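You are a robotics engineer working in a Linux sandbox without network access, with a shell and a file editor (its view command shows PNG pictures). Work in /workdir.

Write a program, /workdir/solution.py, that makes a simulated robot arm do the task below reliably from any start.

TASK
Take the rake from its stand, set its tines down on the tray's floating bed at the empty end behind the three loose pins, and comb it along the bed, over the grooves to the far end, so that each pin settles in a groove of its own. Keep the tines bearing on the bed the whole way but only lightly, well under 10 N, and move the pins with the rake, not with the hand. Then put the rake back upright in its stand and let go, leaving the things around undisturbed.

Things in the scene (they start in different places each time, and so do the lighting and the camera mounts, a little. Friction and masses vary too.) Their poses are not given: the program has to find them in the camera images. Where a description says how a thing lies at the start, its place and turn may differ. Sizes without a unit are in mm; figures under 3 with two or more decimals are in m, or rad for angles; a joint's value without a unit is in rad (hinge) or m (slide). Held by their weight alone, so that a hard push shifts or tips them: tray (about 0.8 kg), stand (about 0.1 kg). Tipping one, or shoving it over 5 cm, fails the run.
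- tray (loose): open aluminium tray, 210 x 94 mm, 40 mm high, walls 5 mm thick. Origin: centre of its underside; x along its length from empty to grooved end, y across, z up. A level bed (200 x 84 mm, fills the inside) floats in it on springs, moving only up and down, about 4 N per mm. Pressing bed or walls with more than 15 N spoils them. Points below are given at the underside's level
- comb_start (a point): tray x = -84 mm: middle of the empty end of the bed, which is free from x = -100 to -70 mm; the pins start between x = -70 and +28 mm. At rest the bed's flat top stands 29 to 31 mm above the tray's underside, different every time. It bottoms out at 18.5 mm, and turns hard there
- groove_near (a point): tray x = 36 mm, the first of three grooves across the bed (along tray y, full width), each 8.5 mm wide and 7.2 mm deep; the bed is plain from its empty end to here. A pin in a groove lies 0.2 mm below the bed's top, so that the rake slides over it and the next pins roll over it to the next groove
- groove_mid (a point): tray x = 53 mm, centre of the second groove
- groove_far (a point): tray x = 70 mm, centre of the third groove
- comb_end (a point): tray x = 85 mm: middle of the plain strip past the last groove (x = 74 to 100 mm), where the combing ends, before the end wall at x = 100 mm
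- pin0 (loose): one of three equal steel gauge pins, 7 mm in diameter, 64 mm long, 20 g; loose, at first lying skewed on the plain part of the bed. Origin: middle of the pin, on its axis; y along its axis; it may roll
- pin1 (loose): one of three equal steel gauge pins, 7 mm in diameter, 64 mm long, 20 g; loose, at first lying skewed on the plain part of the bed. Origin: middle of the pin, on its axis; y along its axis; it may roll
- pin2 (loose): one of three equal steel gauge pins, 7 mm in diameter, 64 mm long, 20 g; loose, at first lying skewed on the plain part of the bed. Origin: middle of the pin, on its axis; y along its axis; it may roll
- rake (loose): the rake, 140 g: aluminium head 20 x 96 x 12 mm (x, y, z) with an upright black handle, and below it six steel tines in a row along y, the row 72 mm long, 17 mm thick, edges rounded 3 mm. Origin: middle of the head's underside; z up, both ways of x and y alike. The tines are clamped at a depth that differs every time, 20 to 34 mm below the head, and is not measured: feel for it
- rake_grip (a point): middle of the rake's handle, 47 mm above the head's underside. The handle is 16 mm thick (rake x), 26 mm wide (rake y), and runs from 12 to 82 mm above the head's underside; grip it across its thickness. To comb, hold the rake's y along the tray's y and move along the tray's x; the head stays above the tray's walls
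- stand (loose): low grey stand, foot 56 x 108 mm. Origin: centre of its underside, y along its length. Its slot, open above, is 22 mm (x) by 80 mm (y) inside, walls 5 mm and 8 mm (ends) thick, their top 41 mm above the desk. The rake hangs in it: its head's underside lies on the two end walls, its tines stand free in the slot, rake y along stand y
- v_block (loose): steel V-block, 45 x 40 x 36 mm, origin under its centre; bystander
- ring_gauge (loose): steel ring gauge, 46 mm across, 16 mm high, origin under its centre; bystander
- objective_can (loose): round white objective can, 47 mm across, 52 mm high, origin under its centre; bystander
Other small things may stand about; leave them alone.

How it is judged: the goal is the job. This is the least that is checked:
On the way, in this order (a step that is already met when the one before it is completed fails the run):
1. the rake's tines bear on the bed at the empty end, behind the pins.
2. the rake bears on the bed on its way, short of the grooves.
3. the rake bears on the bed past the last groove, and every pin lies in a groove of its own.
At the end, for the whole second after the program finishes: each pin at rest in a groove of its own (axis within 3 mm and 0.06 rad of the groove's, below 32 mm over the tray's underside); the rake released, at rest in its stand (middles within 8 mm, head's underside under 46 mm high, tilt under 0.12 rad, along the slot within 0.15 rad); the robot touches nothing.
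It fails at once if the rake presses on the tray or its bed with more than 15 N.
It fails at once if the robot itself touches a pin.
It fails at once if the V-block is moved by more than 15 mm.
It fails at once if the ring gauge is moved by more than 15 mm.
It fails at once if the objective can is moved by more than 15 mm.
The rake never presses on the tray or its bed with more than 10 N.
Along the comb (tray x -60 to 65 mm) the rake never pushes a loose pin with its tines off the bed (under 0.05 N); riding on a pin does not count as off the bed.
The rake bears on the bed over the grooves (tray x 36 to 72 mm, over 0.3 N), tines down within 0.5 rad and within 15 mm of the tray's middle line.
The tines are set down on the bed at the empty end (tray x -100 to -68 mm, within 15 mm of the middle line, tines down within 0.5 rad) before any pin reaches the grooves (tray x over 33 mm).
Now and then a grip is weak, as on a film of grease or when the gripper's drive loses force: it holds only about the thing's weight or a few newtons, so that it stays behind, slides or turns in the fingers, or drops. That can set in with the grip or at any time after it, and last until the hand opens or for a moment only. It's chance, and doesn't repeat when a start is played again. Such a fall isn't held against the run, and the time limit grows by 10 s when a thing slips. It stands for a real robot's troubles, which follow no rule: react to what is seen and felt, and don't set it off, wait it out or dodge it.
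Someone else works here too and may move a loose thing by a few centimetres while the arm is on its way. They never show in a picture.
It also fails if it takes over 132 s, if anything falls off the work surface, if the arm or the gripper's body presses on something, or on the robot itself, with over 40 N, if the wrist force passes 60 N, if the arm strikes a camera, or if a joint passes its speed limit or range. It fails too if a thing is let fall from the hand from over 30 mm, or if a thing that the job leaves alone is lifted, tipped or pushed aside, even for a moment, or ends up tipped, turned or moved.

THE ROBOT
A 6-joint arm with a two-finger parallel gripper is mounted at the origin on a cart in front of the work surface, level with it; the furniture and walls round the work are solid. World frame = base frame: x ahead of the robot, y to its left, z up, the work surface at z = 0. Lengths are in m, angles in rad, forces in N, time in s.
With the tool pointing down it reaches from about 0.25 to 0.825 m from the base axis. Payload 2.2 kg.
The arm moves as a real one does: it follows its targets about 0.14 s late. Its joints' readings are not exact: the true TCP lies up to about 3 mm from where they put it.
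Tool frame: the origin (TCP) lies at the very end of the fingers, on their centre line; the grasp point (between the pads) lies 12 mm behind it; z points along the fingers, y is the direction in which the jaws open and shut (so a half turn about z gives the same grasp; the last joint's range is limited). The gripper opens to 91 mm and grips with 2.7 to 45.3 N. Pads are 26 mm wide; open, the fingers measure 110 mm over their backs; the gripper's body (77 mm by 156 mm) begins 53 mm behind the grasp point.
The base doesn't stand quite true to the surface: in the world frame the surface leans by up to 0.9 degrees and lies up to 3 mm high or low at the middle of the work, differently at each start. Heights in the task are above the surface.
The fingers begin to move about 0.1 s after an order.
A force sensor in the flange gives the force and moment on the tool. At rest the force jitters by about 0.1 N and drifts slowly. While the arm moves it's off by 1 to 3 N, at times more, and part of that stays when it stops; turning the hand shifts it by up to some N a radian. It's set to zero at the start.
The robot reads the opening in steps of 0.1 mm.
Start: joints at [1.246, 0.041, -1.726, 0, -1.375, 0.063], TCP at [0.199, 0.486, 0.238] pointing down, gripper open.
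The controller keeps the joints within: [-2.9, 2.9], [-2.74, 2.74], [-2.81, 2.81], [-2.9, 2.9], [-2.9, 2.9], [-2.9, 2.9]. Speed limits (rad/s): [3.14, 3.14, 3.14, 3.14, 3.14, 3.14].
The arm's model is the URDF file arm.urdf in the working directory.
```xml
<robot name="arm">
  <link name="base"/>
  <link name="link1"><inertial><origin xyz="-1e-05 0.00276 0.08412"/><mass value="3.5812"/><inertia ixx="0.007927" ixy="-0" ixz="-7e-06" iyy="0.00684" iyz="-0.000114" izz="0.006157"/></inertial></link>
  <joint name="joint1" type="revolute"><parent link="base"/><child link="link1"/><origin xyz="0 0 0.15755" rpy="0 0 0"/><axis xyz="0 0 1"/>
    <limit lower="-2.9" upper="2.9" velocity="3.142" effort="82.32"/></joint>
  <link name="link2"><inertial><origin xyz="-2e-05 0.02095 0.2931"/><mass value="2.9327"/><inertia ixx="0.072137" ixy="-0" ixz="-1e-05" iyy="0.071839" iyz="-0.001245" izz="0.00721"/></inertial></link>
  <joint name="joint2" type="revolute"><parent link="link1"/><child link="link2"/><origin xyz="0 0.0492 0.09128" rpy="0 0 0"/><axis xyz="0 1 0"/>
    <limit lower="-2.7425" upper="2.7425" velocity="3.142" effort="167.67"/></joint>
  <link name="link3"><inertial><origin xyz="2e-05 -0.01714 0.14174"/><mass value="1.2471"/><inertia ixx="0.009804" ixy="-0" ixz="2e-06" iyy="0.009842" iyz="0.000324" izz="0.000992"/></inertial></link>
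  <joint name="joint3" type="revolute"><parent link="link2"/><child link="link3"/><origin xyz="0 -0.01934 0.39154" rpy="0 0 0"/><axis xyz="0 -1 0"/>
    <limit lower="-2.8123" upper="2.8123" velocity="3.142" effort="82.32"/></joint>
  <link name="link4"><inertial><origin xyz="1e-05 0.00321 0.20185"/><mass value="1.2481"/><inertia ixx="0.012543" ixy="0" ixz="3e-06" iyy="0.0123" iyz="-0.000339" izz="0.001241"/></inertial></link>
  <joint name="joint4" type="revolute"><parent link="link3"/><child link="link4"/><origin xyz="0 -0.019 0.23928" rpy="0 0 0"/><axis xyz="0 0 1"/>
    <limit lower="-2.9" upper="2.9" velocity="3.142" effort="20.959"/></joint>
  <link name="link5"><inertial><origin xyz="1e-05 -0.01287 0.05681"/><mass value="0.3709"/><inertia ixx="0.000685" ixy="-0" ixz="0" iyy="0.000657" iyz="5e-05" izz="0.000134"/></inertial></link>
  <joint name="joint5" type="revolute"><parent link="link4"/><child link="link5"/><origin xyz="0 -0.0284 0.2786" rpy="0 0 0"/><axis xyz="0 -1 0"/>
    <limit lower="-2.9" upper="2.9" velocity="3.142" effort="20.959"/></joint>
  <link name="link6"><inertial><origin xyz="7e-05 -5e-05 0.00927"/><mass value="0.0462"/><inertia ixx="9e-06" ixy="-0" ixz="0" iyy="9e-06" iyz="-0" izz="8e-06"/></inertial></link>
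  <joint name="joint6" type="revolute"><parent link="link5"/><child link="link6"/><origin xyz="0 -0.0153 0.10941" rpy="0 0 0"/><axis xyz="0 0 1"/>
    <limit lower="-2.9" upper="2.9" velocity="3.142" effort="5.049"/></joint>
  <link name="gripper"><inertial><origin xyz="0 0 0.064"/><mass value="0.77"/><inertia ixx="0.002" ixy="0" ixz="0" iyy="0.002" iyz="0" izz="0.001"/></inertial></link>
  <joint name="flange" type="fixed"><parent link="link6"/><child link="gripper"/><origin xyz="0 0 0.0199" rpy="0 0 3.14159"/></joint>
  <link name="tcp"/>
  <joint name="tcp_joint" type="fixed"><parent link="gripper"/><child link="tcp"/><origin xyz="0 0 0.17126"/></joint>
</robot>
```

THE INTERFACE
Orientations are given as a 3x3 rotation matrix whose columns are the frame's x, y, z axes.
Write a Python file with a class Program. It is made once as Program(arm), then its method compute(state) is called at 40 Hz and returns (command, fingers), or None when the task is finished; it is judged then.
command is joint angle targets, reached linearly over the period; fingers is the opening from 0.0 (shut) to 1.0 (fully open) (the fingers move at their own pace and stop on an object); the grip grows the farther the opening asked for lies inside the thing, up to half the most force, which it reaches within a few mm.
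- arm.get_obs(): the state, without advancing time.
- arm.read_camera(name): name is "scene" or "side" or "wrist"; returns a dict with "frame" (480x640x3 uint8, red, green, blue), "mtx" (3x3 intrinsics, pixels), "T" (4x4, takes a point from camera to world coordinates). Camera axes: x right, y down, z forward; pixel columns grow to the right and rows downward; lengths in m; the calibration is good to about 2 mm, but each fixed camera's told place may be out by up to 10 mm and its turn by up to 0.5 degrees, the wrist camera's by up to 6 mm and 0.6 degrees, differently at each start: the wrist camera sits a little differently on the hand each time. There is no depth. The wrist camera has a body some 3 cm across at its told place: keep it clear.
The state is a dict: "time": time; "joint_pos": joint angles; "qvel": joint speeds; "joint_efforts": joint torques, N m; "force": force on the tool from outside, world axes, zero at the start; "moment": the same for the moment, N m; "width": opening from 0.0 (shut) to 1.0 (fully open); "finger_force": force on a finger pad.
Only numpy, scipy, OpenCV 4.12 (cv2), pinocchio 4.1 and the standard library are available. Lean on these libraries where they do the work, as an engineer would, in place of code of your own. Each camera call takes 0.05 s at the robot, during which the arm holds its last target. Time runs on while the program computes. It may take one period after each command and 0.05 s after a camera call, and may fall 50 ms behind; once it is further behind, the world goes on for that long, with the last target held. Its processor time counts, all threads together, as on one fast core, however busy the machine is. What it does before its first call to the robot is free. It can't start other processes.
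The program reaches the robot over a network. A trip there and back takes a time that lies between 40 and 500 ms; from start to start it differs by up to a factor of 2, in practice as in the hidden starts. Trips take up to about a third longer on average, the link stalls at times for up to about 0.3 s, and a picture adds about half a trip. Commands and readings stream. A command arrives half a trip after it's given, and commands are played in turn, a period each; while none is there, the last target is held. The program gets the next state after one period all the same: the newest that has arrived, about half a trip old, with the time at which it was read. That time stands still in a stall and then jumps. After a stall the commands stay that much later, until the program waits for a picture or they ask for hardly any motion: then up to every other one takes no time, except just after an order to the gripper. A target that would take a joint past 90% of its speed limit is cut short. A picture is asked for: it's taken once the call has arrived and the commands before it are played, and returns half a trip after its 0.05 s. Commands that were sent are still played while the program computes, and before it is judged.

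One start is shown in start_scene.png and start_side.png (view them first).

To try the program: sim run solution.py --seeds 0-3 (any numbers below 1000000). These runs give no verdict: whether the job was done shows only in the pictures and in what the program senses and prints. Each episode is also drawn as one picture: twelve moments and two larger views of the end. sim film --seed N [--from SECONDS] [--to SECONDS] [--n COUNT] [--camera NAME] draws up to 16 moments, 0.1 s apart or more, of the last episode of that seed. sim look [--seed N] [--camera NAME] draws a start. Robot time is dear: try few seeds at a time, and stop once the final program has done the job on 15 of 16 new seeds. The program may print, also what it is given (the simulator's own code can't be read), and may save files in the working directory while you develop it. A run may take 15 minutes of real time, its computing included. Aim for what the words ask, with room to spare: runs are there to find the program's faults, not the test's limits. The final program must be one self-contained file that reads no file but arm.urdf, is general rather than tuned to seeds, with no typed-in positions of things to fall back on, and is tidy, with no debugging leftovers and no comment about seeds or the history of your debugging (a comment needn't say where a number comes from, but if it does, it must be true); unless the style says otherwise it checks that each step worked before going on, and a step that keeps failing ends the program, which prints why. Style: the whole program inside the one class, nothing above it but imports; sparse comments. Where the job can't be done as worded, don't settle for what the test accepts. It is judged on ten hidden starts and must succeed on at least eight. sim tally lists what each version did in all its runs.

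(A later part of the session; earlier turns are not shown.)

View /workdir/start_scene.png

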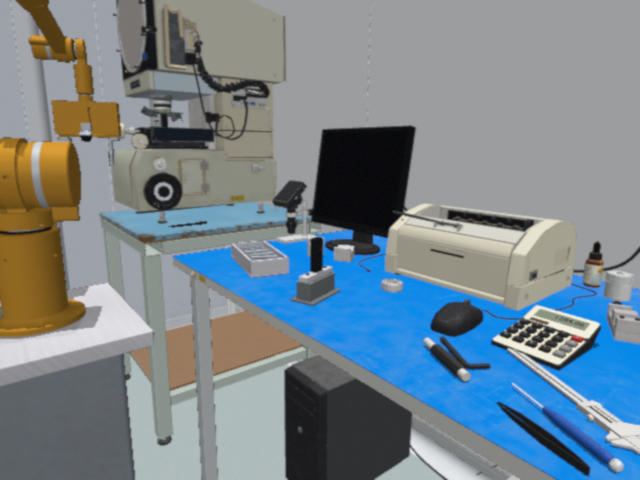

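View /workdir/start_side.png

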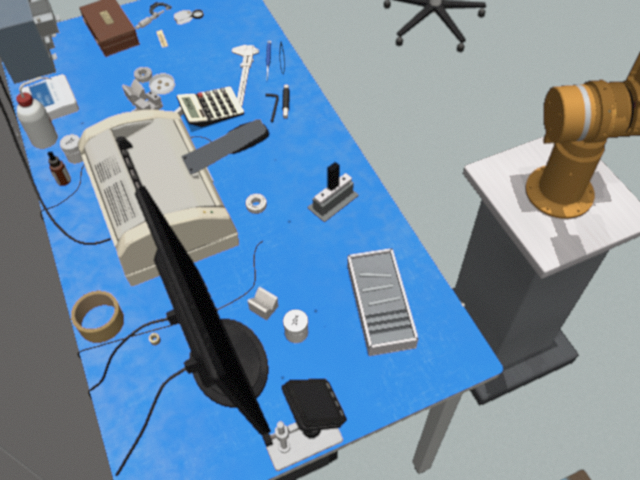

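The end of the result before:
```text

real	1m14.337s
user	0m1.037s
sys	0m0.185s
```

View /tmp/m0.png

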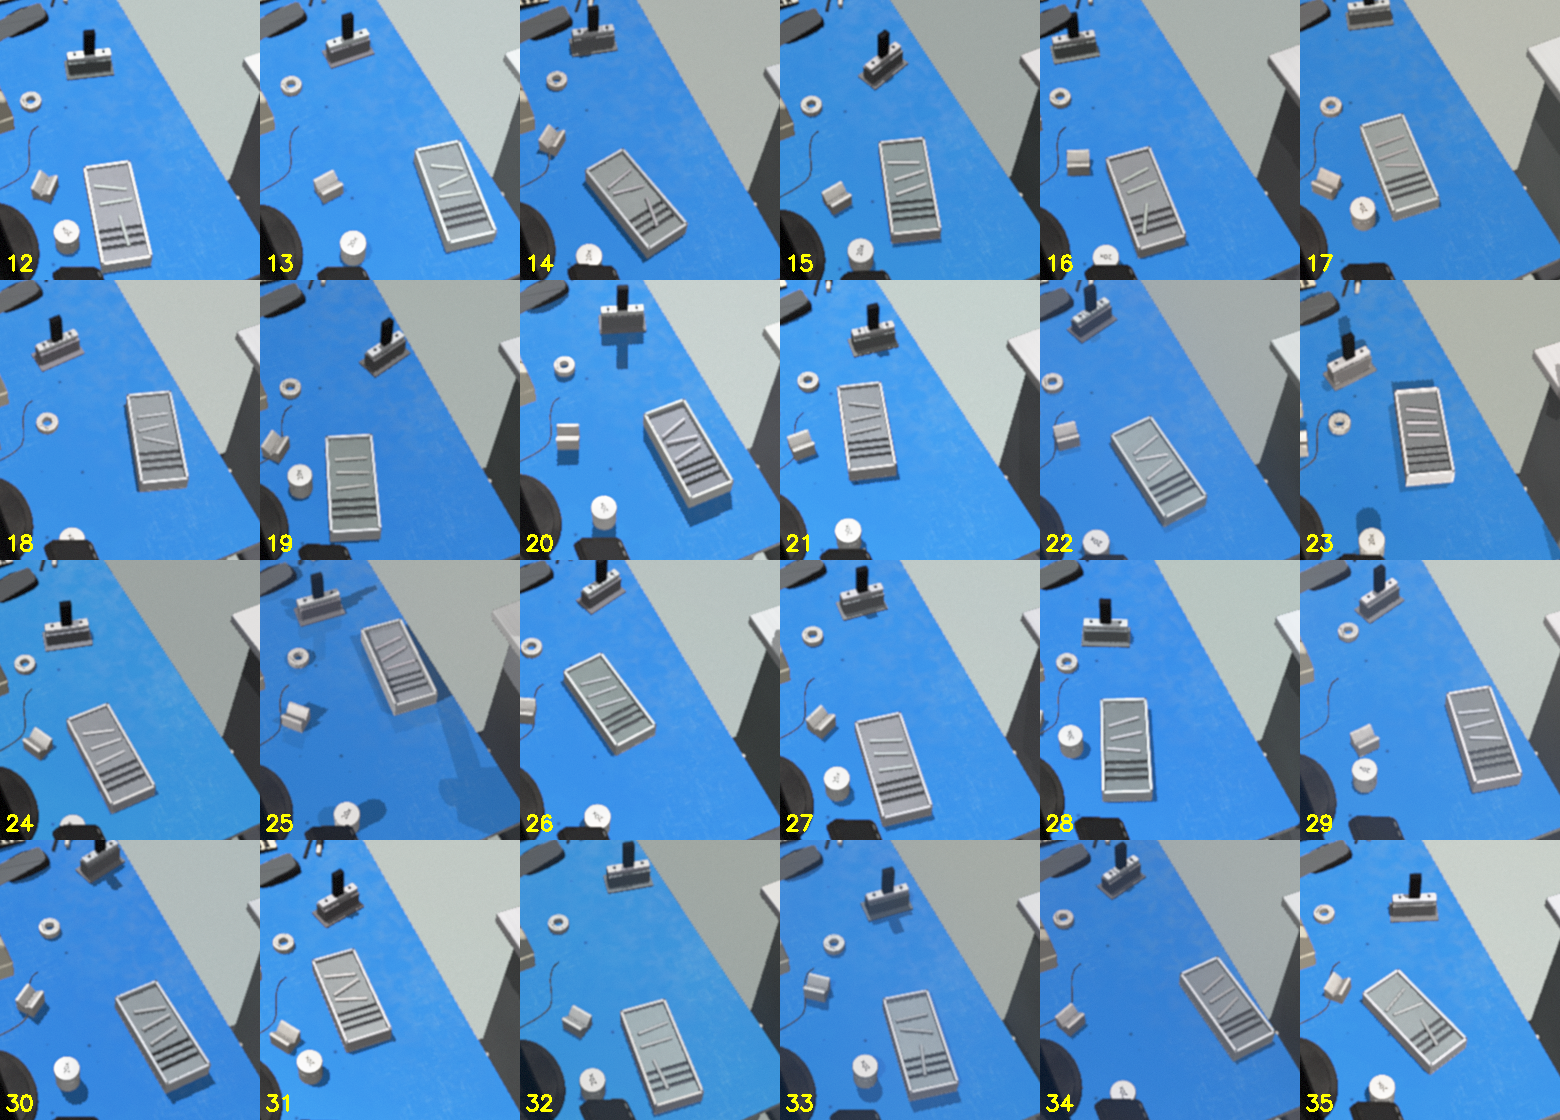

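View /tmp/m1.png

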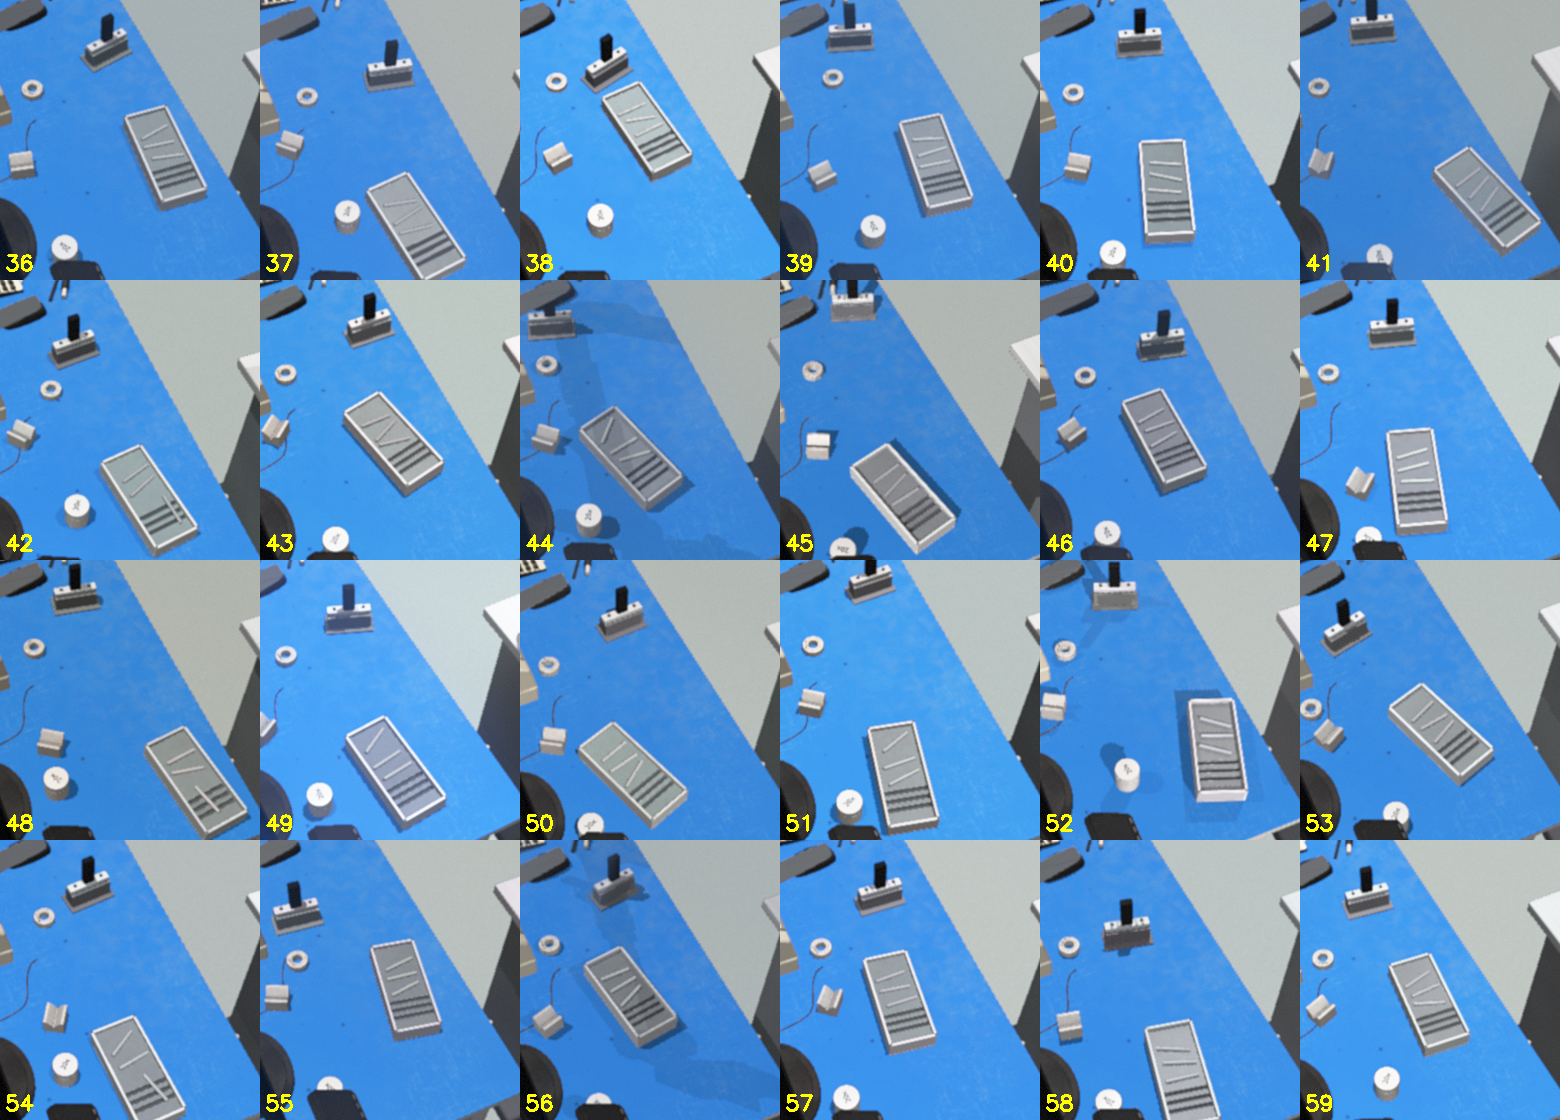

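```bash
cd /workdir; cat > dev/geo.py <<'E'
import numpy as np, pinocchio as pin
np.set_printoptions(precision=3,suppress=True)
K=np.array([[669.09,0,317.68],[0,669.09,236.79],[0,0,1]])
T=np.array([[-0.91928602,0.33445662,-0.20748973,0.859874],[0.39337634,0.76337203,-0.5123653,0.63511384],[-0.01297211,-0.55263181,-0.83332455,1.18074608],[0,0,0,1]])
K2=np.array([[429.09,0,314.7],[0,429.09,238.57],[0,0,1]])
T2=np.array([[0.79286107,-0.12139165,0.59718958,-0.05676215],[-0.6093993,-0.1547903,0.77760688,-0.86682561],[-0.00195583,-0.98046113,-0.19670319,0.27775496],[0,0,0,1]])
def ray(K,T,u,v): d=T[:3,:3]@np.linalg.solve(K,[u,v,1]); return T[:3,3],d
def bp(u,v,z):
    o,d=ray(K,T,u,v); return o+d*(z-o[2])/d[2]
def tri(a,b):
    o,d=ray(K,T,*a);p,e=ray(K2,T2,*b); s=np.linalg.lstsq(np.c_[d,-e],p-o,rcond=None)[0]; return o+d*s[0],p+e*s[1]
for n,u,v,z in [('tray2',345,258,.04),('stand2',295,185,.05),('tray r',420,310,.04),('tray l',310,340,.04),('stand5',250,150,.05),('stand r',350,175,.05),('corner',500,375,0),('micro',315,410,.15),('mon',265,430,.38),('mon',140,190,.38)]: print(n,bp(u,v,z))
print(tri((262,130),(392,208)), tri((140,185),(412,123)),tri((262,430),(320,127)),tri((310,400),(290,190)))
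m=pin.buildModelFromUrdf('arm.urdf');d=m.createData();q=np.array([1.2456,.0416,-1.727,0,-1.3746,.0626])
pin.framesForwardKinematics(m,d,q);M=d.oMf[m.getFrameId('tcp')].homogeneous;print(M)
W=np.array([[9.25792108e-01,-3.60204667e-01,-1.14723889e-01,2.22077235e-01],[-3.78032960e-01,-8.81943908e-01,-2.81542225e-01,5.66061410e-01],[2.32788159e-04,3.04018981e-01,-9.52665946e-01,3.89404856e-01],[0,0,0,1]])
print(np.linalg.inv(M)@W)
E
python dev/geo.py
```

```text
tray2 [0.546 0.003 0.04 ]
stand2 [ 0.57  -0.202  0.05 ]
tray r [0.463 0.166 0.04 ]
tray l [0.679 0.139 0.04 ]
stand5 [ 0.625 -0.333  0.05 ]
stand r [ 0.451 -0.179  0.05 ]
corner [0.377 0.328 0.   ]
micro [0.736 0.301 0.15 ]
mon [0.829 0.374 0.38 ]
mon [ 0.873 -0.043  0.38 ]
(array([ 0.609, -0.272,  0.169]), array([ 0.604, -0.267,  0.165])) (array([ 0.871, -0.078,  0.35 ]), array([ 0.875, -0.083,  0.355])) (array([0.831, 0.364, 0.352]), array([0.881, 0.323, 0.363])) (array([0.738, 0.286, 0.159]), array([0.731, 0.291, 0.158]))
[[ 0.378  0.926 -0.001  0.198]
 [ 0.926 -0.378 -0.002  0.486]
 [-0.002  0.    -1.     0.238]
 [ 0.     0.     0.     1.   ]]
[[ 0.    -0.953 -0.302  0.083]
 [ 1.     0.     0.    -0.008]
 [-0.    -0.302  0.953 -0.152]
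 [ 0.     0.     0.     1.   ]]
```

```bash
cd /workdir; sim look --seed 5 --camera scene; python -c "
import cv2,numpy as np,glob
a=cv2.imread('dev/side/5.png')[90:230,150:350];b=cv2.imread(sorted(glob.glob('pics/look_*'),key=lambda p:int(p[10:-4]))[-1])[180:320,330:530]
cv2.imwrite('/tmp/m.png',cv2.resize(np.hstack([a,b]),None,fx=4,fy=4,interpolation=cv2.INTER_CUBIC))"
```

View /tmp/m.png

```text
picture: /workdir/pics/look_65.png
```

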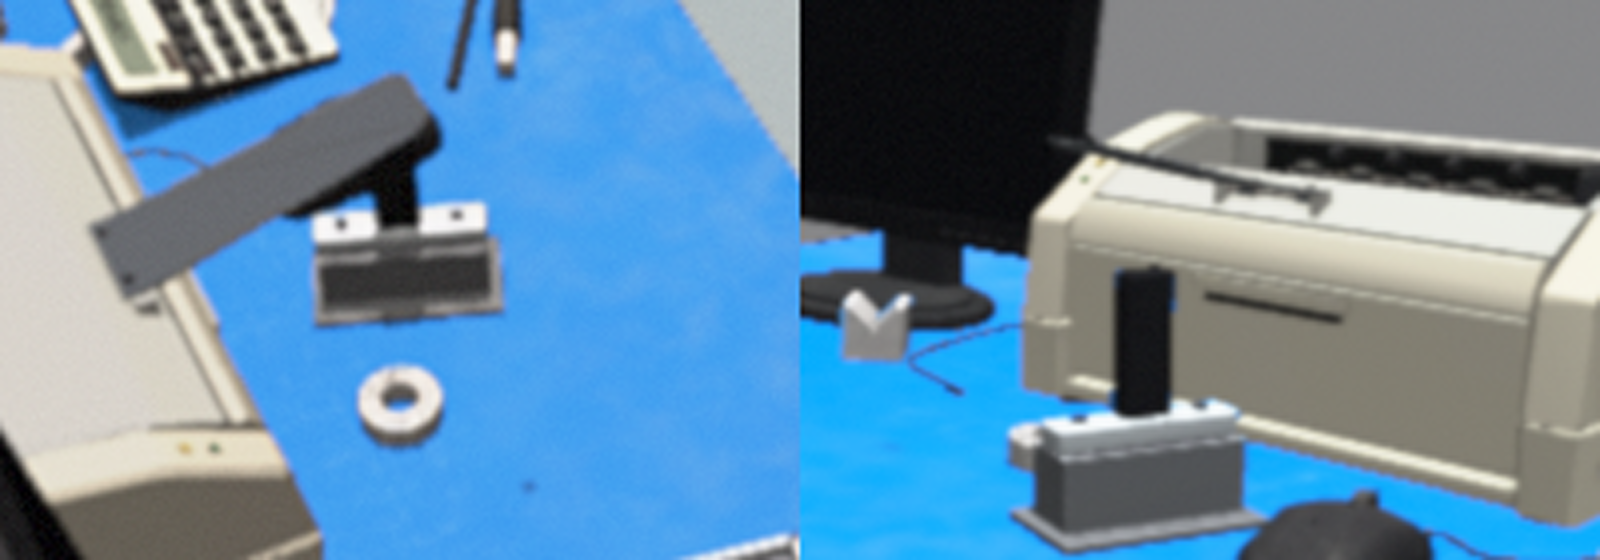

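```bash
cd /workdir; mkdir -p dev/d; cat > probe1.py <<'E'
import numpy as np, pickle, time, pinocchio as pin
class Program:
    def __init__(s,arm):
        s.arm=arm; s.m=pin.buildModelFromUrdf('arm.urdf'); s.d=s.m.createData(); s.f=s.m.getFrameId('tcp')
        s.g=s.run(); s.pics=[]; s.log=[]; s.q=None; s.fing=1.0; s.tag=''
    def fk(s,q):
        pin.framesForwardKinematics(s.m,s.d,q); return s.d.oMf[s.f].homogeneous.copy()
    def ik(s,T,q):
        q=q.copy()
        for _ in range(50):
            e=pin.log6(pin.SE3(s.fk(q)).actInv(pin.SE3(T))).vector
            if np.linalg.norm(e)<1e-7: break
            J=pin.computeFrameJacobian(s.m,s.d,q,s.f); dq=np.linalg.solve(J,e); q+=dq*min(1,0.3/abs(dq).max())
        return q
    def pose(s,p,a):
        T=np.eye(4);c,n=np.cos(a),np.sin(a);T[:3,:3]=[[c,n,0],[n,-c,0],[0,0,-1]];T[:3,3]=p;return T
    def mv(s,p,a,t):
        q0=s.q.copy();q1=s.ik(s.pose(p,a),q0);n=int(t*40)
        for i in range(1,n+1):
            u=i/n;s.q=q0+(q1-q0)*u**3*(10-15*u+6*u*u);yield
    def lin(s,p,a,v):
        p0=s.fk(s.q)[:3,3];n=int(np.linalg.norm(p-p0)/v*40)
        for i in range(1,n+1):
            s.q=s.ik(s.pose(p0+(p-p0)*i/n,a),s.q);yield
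    def wait(s,t):
        for _ in range(int(t*40)): yield
    def pic(s,n):
        c=s.arm.read_camera(n);c['name']=n;c['q']=s.q.copy();c['obs']=s.arm.get_obs();c['cmd']=s.fk(s.q);s.pics.append(c)
    def run(s):
        s.pic('side');s.pic('scene')
        for p,a,t in [((.45,.1,.3),0,2),((.52,.1,.17),0,1.2),((.52,.1,.17),.8,1.2),((.48,-.2,.3),0,1.6),((.48,-.24,.22),0,1.2),((.48,-.24,.22),-.8,1.2)]:
            yield from s.mv(p,a,t); yield from s.wait(.4); s.pic('wrist')
        s.fing=16/91
        yield from s.mv((.5,0,.15),0,1.6); yield from s.wait(1.5); s.pic('wrist')
        s.tag='a'; yield from s.lin(np.array([.5,0,.13]),0,.01); s.tag=''; yield from s.wait(1)
        s.tag='b'; yield from s.lin(np.array([.5,0,.122]),0,.003); s.tag=''; yield from s.wait(1)
        s.tag='c'; yield from s.lin(np.array([.5,.1,.122]),0,.015); s.tag=''; yield from s.wait(1)
        s.pic('side')
        pickle.dump((s.pics,s.log),open(f'dev/d/p{int(time.time()*1000)}_{int(abs(s.pics[0]["T"][0,3])*1e5)}.pk','wb'))
    def compute(s,st):
        if s.q is None: s.q=st['joint_pos'].copy()
        s.log.append(dict(st,cmd=s.q.copy(),tag=s.tag))
        try: next(s.g)
        except StopIteration: return None
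        return s.q,s.fing
E
sim run probe1.py --seeds 2; sim run probe1.py --seeds 5;  sim run probe1.py --seeds 25; ls dev/d
```

```text
seed 2: ran (34.04 s)
  peaks (forces smoothed over 0.04 s; joint_speed as a share of its limit): {'wrist_N': 0.86, 'joint_speed': 0.39}
seed 2 drawn, picture: /workdir/pics/film_2_2.png
1 run
seed 5: ran (35.27 s)
  peaks (forces smoothed over 0.04 s; joint_speed as a share of its limit): {'wrist_N': 1.04, 'joint_speed': 0.39}
seed 5 drawn, picture: /workdir/pics/film_3_5.png
1 run
seed 25: ran (34.41 s)
  peaks (forces smoothed over 0.04 s; joint_speed as a share of its limit): {'wrist_N': 0.88, 'joint_speed': 0.39}
seed 25 drawn, picture: /workdir/pics/film_4_25.png
1 run
p1799217774296_85987.pk
p1799217798148_86587.pk
p1799217821627_85311.pk
```

```bash
cd /workdir; python -c "import matplotlib" ; cat > dev/show.py <<'E'
import pickle,sys,cv2,numpy as np,glob
for k,f in enumerate(sorted(glob.glob('dev/d/p*'))):
    P,L=pickle.load(open(f,'rb'))
    w=[p['frame'][:,:,::-1] for p in P if p['name']=='wrist'][:6]
    cv2.imwrite(f'/tmp/m{k}.png',np.vstack([np.hstack(w[:3]),np.hstack(w[3:])]))
E
python dev/show.py
```

View /tmp/m0.png

View /tmp/m1.png

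View /tmp/m2.png

```text
Traceback (most recent call last):
  File "<string>", line 1, in <module>
    import matplotlib
ModuleNotFoundError: No module named 'matplotlib'
```

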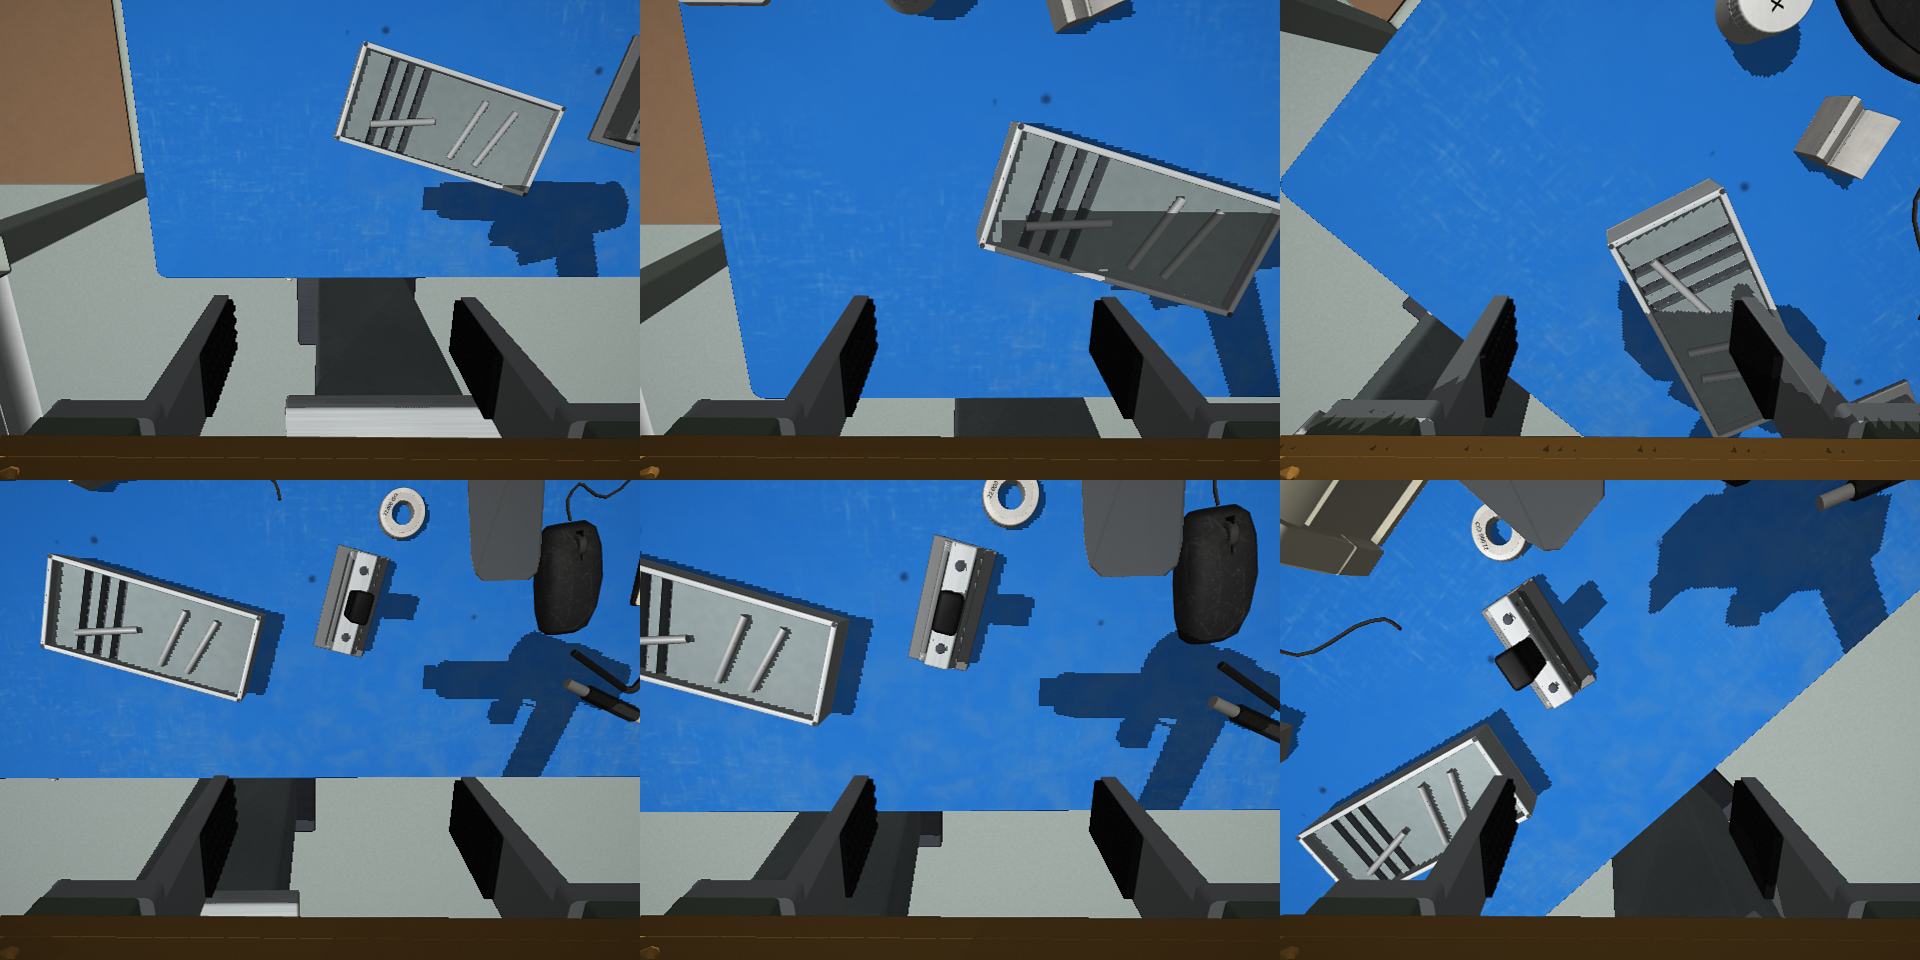

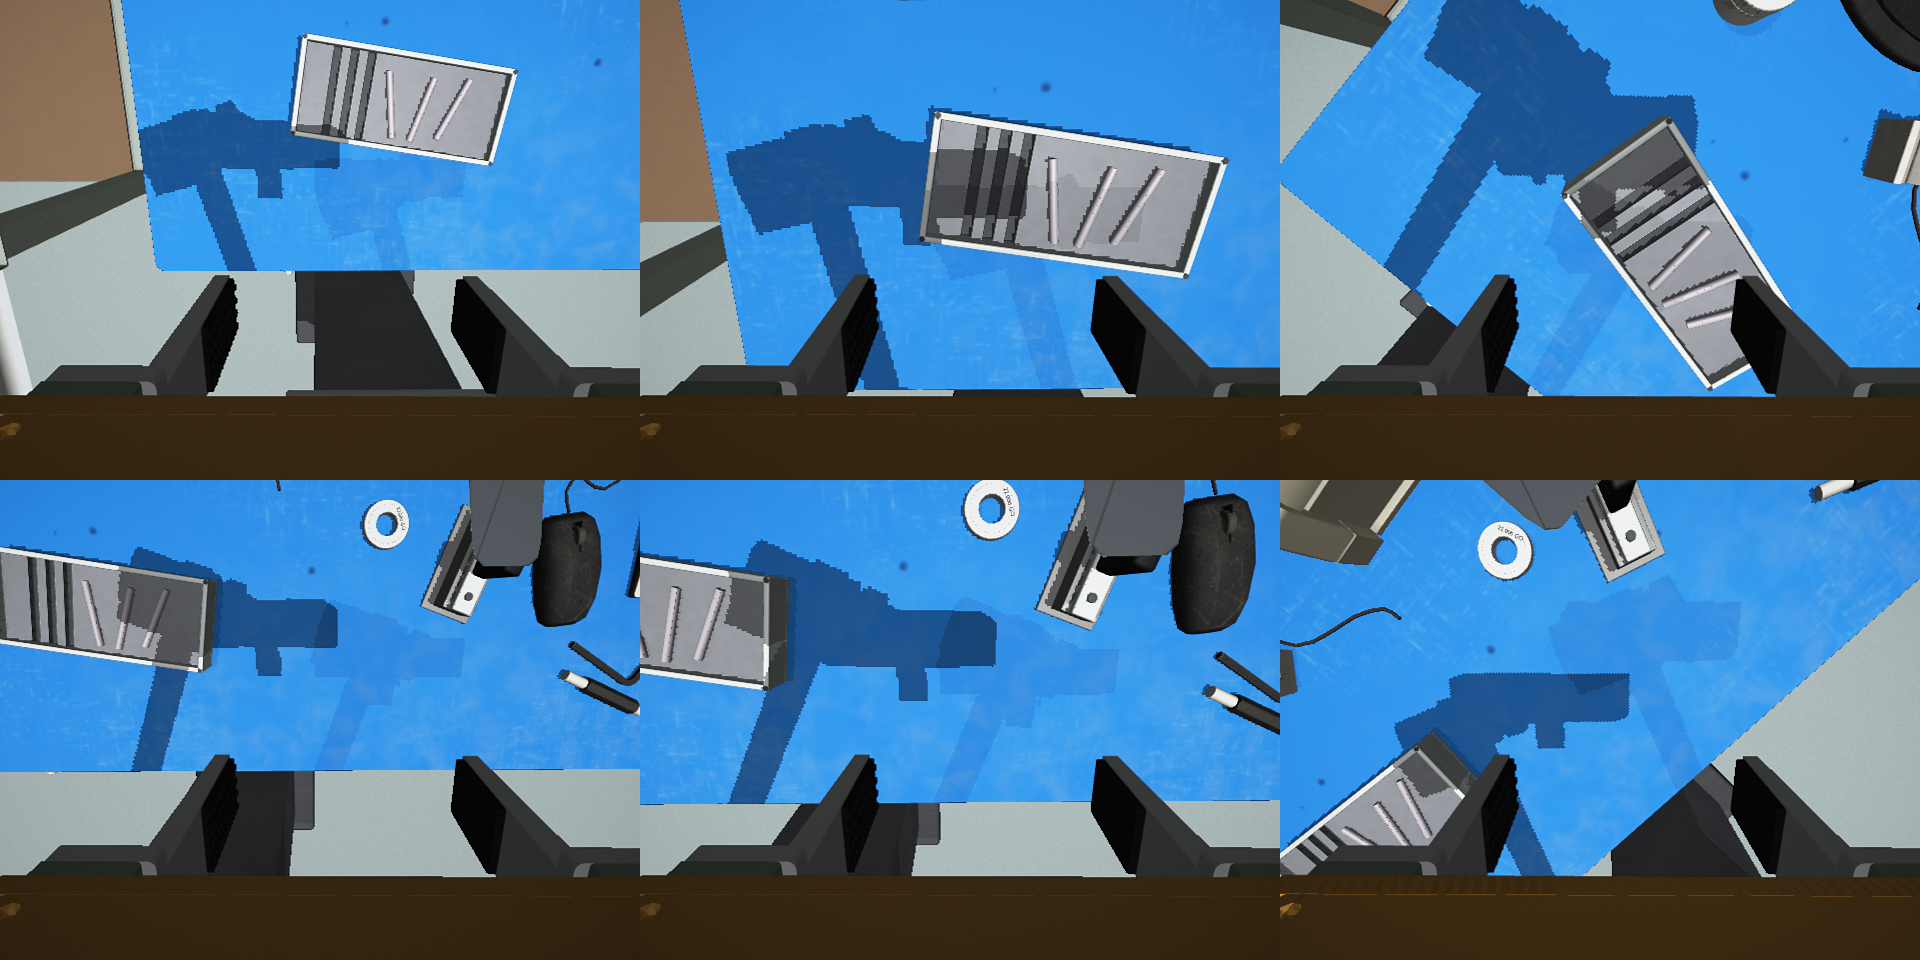

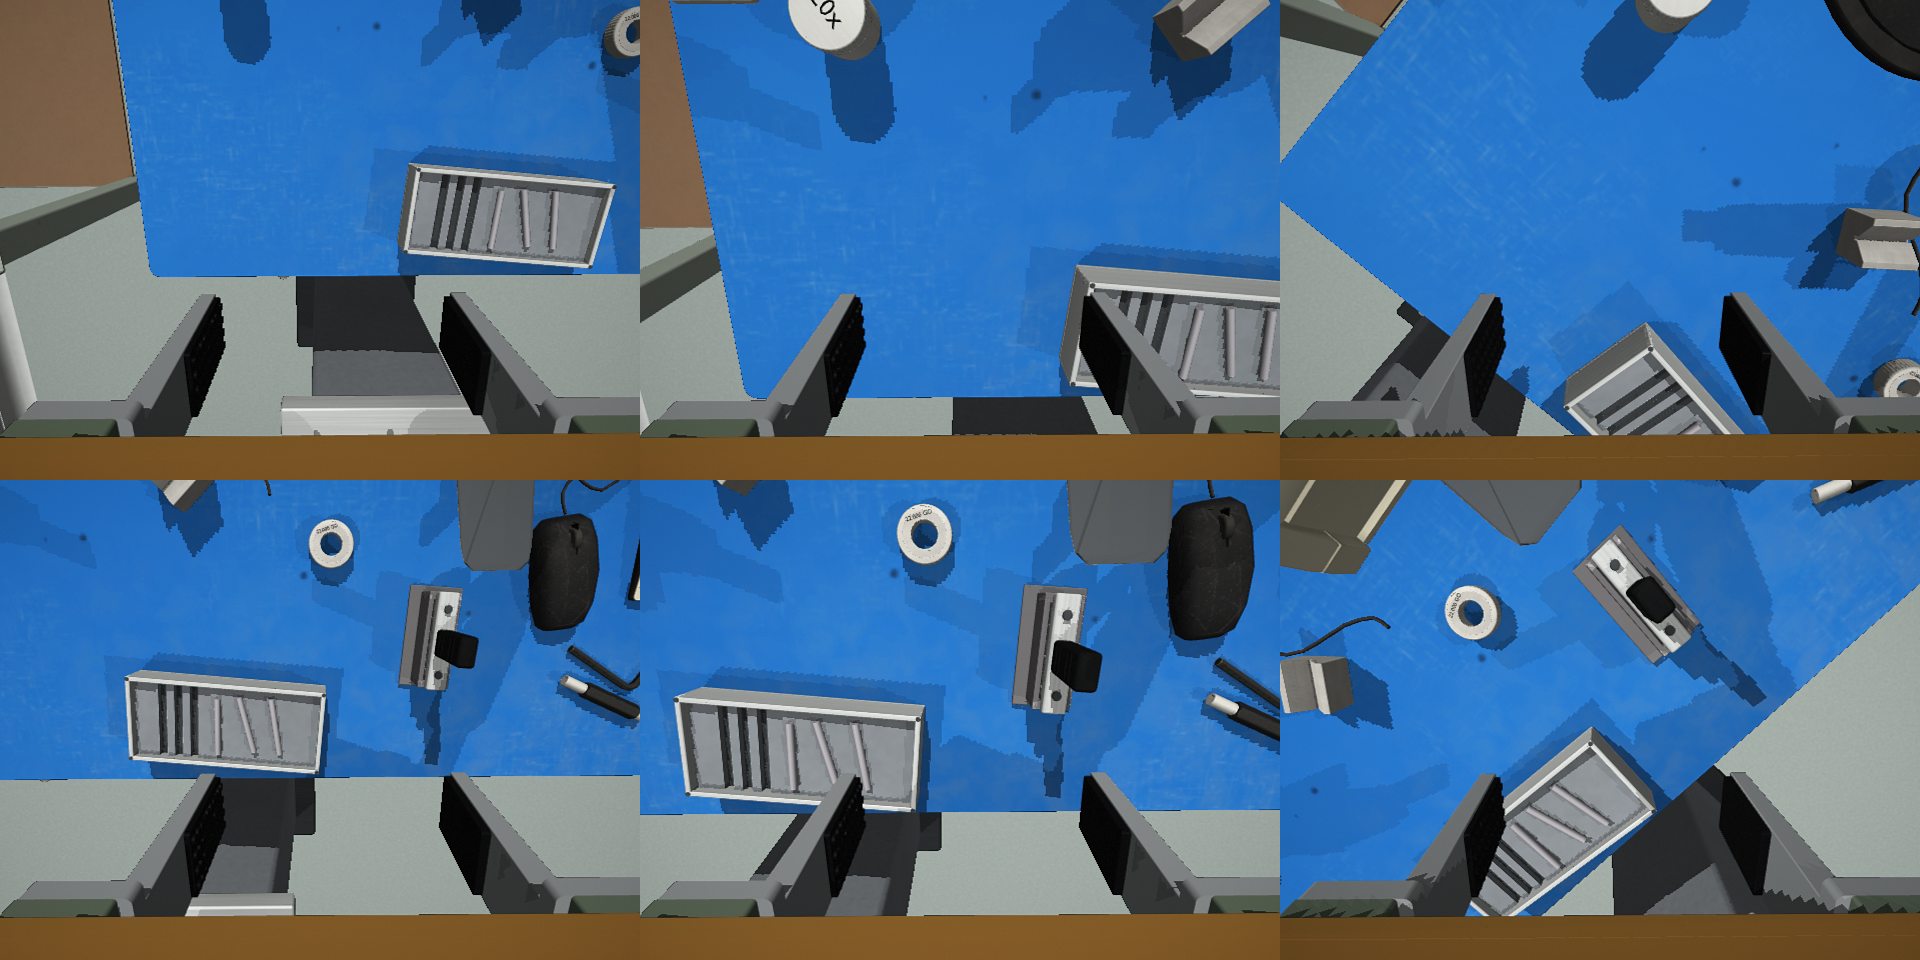

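```bash
cd /workdir; cat > dev/plot.py <<'E'
import cv2,numpy as np
def plot(fn,t,panels,W=1500,H=220):
    ims=[]
    for name,Y in panels:
        Y=np.array(Y,float).reshape(len(t),-1);im=np.full((H,W,3),255,np.uint8);lo,hi=np.nanmin(Y),np.nanmax(Y)+1e-9
        X=lambda x:(x-t[0])/(t[-1]-t[0])*(W-70)+65
        for v in np.linspace(lo,hi,6):
            y=int(H-10-(v-lo)/(hi-lo)*(H-20));cv2.line(im,(65,y),(W,y),(220,220,220));cv2.putText(im,'%.2f'%v,(0,y+4),0,.4,(0,0,0))
        st=max(1,int((t[-1]-t[0])/25))
        for x in range(int(t[0])+1,int(t[-1])+1,st): cv2.line(im,(int(X(x)),0),(int(X(x)),H),(230,230,230));cv2.putText(im,str(x),(int(X(x)),H-1),0,.35,(0,0,0))
        for k in range(Y.shape[1]):
            ok=np.isfinite(Y[:,k]);p=np.c_[X(np.array(t)),H-10-(Y[:,k]-lo)/(hi-lo)*(H-20)][ok].astype(np.int32);cv2.polylines(im,[p],False,[(0,0,255),(0,160,0),(255,0,0),(0,0,0),(200,0,200),(0,150,200)][k],1)
        cv2.putText(im,name,(80,15),0,.5,(0,0,0));ims.append(im)
    cv2.imwrite(fn,np.vstack(ims))
E
cat > dev/a1.py <<'E'
import pickle,glob,numpy as np,pinocchio as pin,sys
sys.path.insert(0,'dev');from plot import plot
np.set_printoptions(precision=4,suppress=True,linewidth=150)
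m=pin.buildModelFromUrdf('arm.urdf');d=m.createData()
def fk(q): pin.framesForwardKinematics(m,d,q);return d.oMf[m.getFrameId('tcp')].homogeneous.copy()
def ray(p,u,v): e=p['T'][:3,:3]@np.linalg.solve(p['mtx'],[u,v,1]);return p['T'][:3,3],e/np.linalg.norm(e)
def tri(rs):
    A=sum(np.eye(3)-np.outer(e,e) for o,e in rs);b=sum((np.eye(3)-np.outer(e,e))@o for o,e in rs);return np.linalg.solve(A,b)
def bp(p,u,v,z): o,e=ray(p,u,v);return o+e*(z-o[2])/e[2]
pan=[]
for k,f in enumerate(sorted(glob.glob('dev/d/p*'))):
    P,L=pickle.load(open(f,'rb'));W=[p for p in P if p['name']=='wrist']
    print(W[0]['mtx'].ravel(),P[0]['T'][:3].ravel())
    for p in W[:4]: print((np.linalg.inv(fk(p['obs']['joint_pos']))@p['T'])[:3].ravel(), (fk(p['obs']['joint_pos'])-p['cmd'])[:3,3]*1e3)
    if k==0:
        print('support',tri([ray(W[3],481,100),ray(W[4],457,96),ray(W[5],262,69)]),tri([ray(W[3],532,99),ray(W[4],527,95),ray(W[5],282,68)]))
        c=[bp(W[0],u,v,.04) for u,v in [(366,44),(563,108),(525,191),(337,137)]];o=np.mean(c,0);x=(c[0]+c[3]-c[1]-c[2]);print(np.linalg.norm(x)/2);x/=np.linalg.norm(x);y=np.cross([0,0,1],x)
        for u,v in [(370,124),(435,121)]: e=bp(W[0],u,v,.0335)-o;print(e@x,e@y)
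    if k==1: print('rake',tri([ray(W[3],468,117),ray(W[4],451,117),ray(W[5],350,55)]))
    t=np.array([l['time'] for l in L])
    plot(f'/tmp/m{k}.png',t,[('F',[l['force'] for l in L]),('M',[l['moment'] for l in L]),('z',[[fk(l['cmd'])[2,3],fk(l['joint_pos'])[2,3]] for l in L]),('err mm',np.clip([1e3*(fk(l['cmd'])-fk(l['joint_pos']))[:3,3] for l in L],-5,5))])
E
python dev/a1.py
```

View /tmp/m0.png

View /tmp/m1.png

```text
[400.3907   0.     321.2443   0.     400.3907 236.6293   0.       0.       1.    ] [-0.9193  0.3345 -0.2075  0.8599  0.3934  0.7634 -0.5124  0.6351 -0.013  -0.5526 -0.8333  1.1807]
[ 0.0002 -0.9532 -0.3022  0.0832  1.      0.0001  0.0003 -0.0085 -0.0002 -0.3022  0.9532 -0.152 ] [-0.0368  0.3623  0.0036]
[ 0.0002 -0.9532 -0.3023  0.0831  1.      0.0001  0.0003 -0.0085 -0.0002 -0.3023  0.9532 -0.152 ] [0.0016 0.0708 0.1138]
[ 0.0001 -0.9532 -0.3024  0.0832  1.      0.      0.0003 -0.0085 -0.0003 -0.3024  0.9532 -0.1519] [-0.0007  0.0377  0.0072]
[ 0.0002 -0.9531 -0.3027  0.0832  1.      0.0001  0.0002 -0.0085 -0.0002 -0.3027  0.9531 -0.1517] [ 0.0729  0.246  -0.1213]
support [ 0.5696 -0.2877  0.1974] [ 0.5655 -0.2951  0.2408]
0.20354341165640535
0.07406181252297679 0.023320860660982365
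0.012177074355552434 0.0026318090814364016
[400.3907   0.     321.2443   0.     400.3907 236.6293   0.       0.       1.    ] [-0.9048  0.3573 -0.2316  0.8659  0.4258  0.7521 -0.5031  0.6243 -0.0055 -0.5538 -0.8326  1.1735]
[ 0.0002 -0.9532 -0.3022  0.0832  1.      0.0001  0.0002 -0.0085 -0.0002 -0.3022  0.9532 -0.152 ] [-0.0357  0.37    0.0064]
[ 0.0001 -0.9532 -0.3025  0.0832  1.     -0.      0.0003 -0.0085 -0.0003 -0.3025  0.9532 -0.1519] [-0.0188  0.06    0.2874]
[ 0.0001 -0.9532 -0.3024  0.0832  1.      0.      0.0003 -0.0085 -0.0003 -0.3024  0.9532 -0.1519] [-0.0892  0.0405 -0.2171]
[ 0.0002 -0.9531 -0.3028  0.0832  1.      0.0002  0.0002 -0.0085 -0.0001 -0.3028  0.9531 -0.1516] [ 0.089   0.3108 -0.177 ]
rake [ 0.5564 -0.3389  0.0293]
[400.3907   0.     321.2443   0.     400.3907 236.6293   0.       0.       1.    ] [-0.9128  0.3417 -0.2236  0.8531  0.4083  0.7556 -0.5122  0.6417 -0.0061 -0.5589 -0.8292  1.1861]
[ 0.0002 -0.9532 -0.3022  0.0832  1.      0.0001  0.0002 -0.0085 -0.0002 -0.3022  0.9532 -0.152 ] [-0.031   0.3736  0.0104]
[ 0.0001 -0.9532 -0.3024  0.0832  1.      0.      0.0003 -0.0085 -0.0003 -0.3024  0.9532 -0.1519] [0.0169 0.0643 0.2591]
[ 0.0001 -0.9532 -0.3024  0.0832  1.      0.0001  0.0003 -0.0085 -0.0003 -0.3024  0.9532 -0.1519] [-0.0474  0.0483 -0.1982]
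[ 0.0003 -0.9531 -0.3028  0.0831  1.      0.0003  0.0002 -0.0085 -0.0001 -0.3028  0.9531 -0.1515] [-0.0041  0.3332 -0.4194]
```

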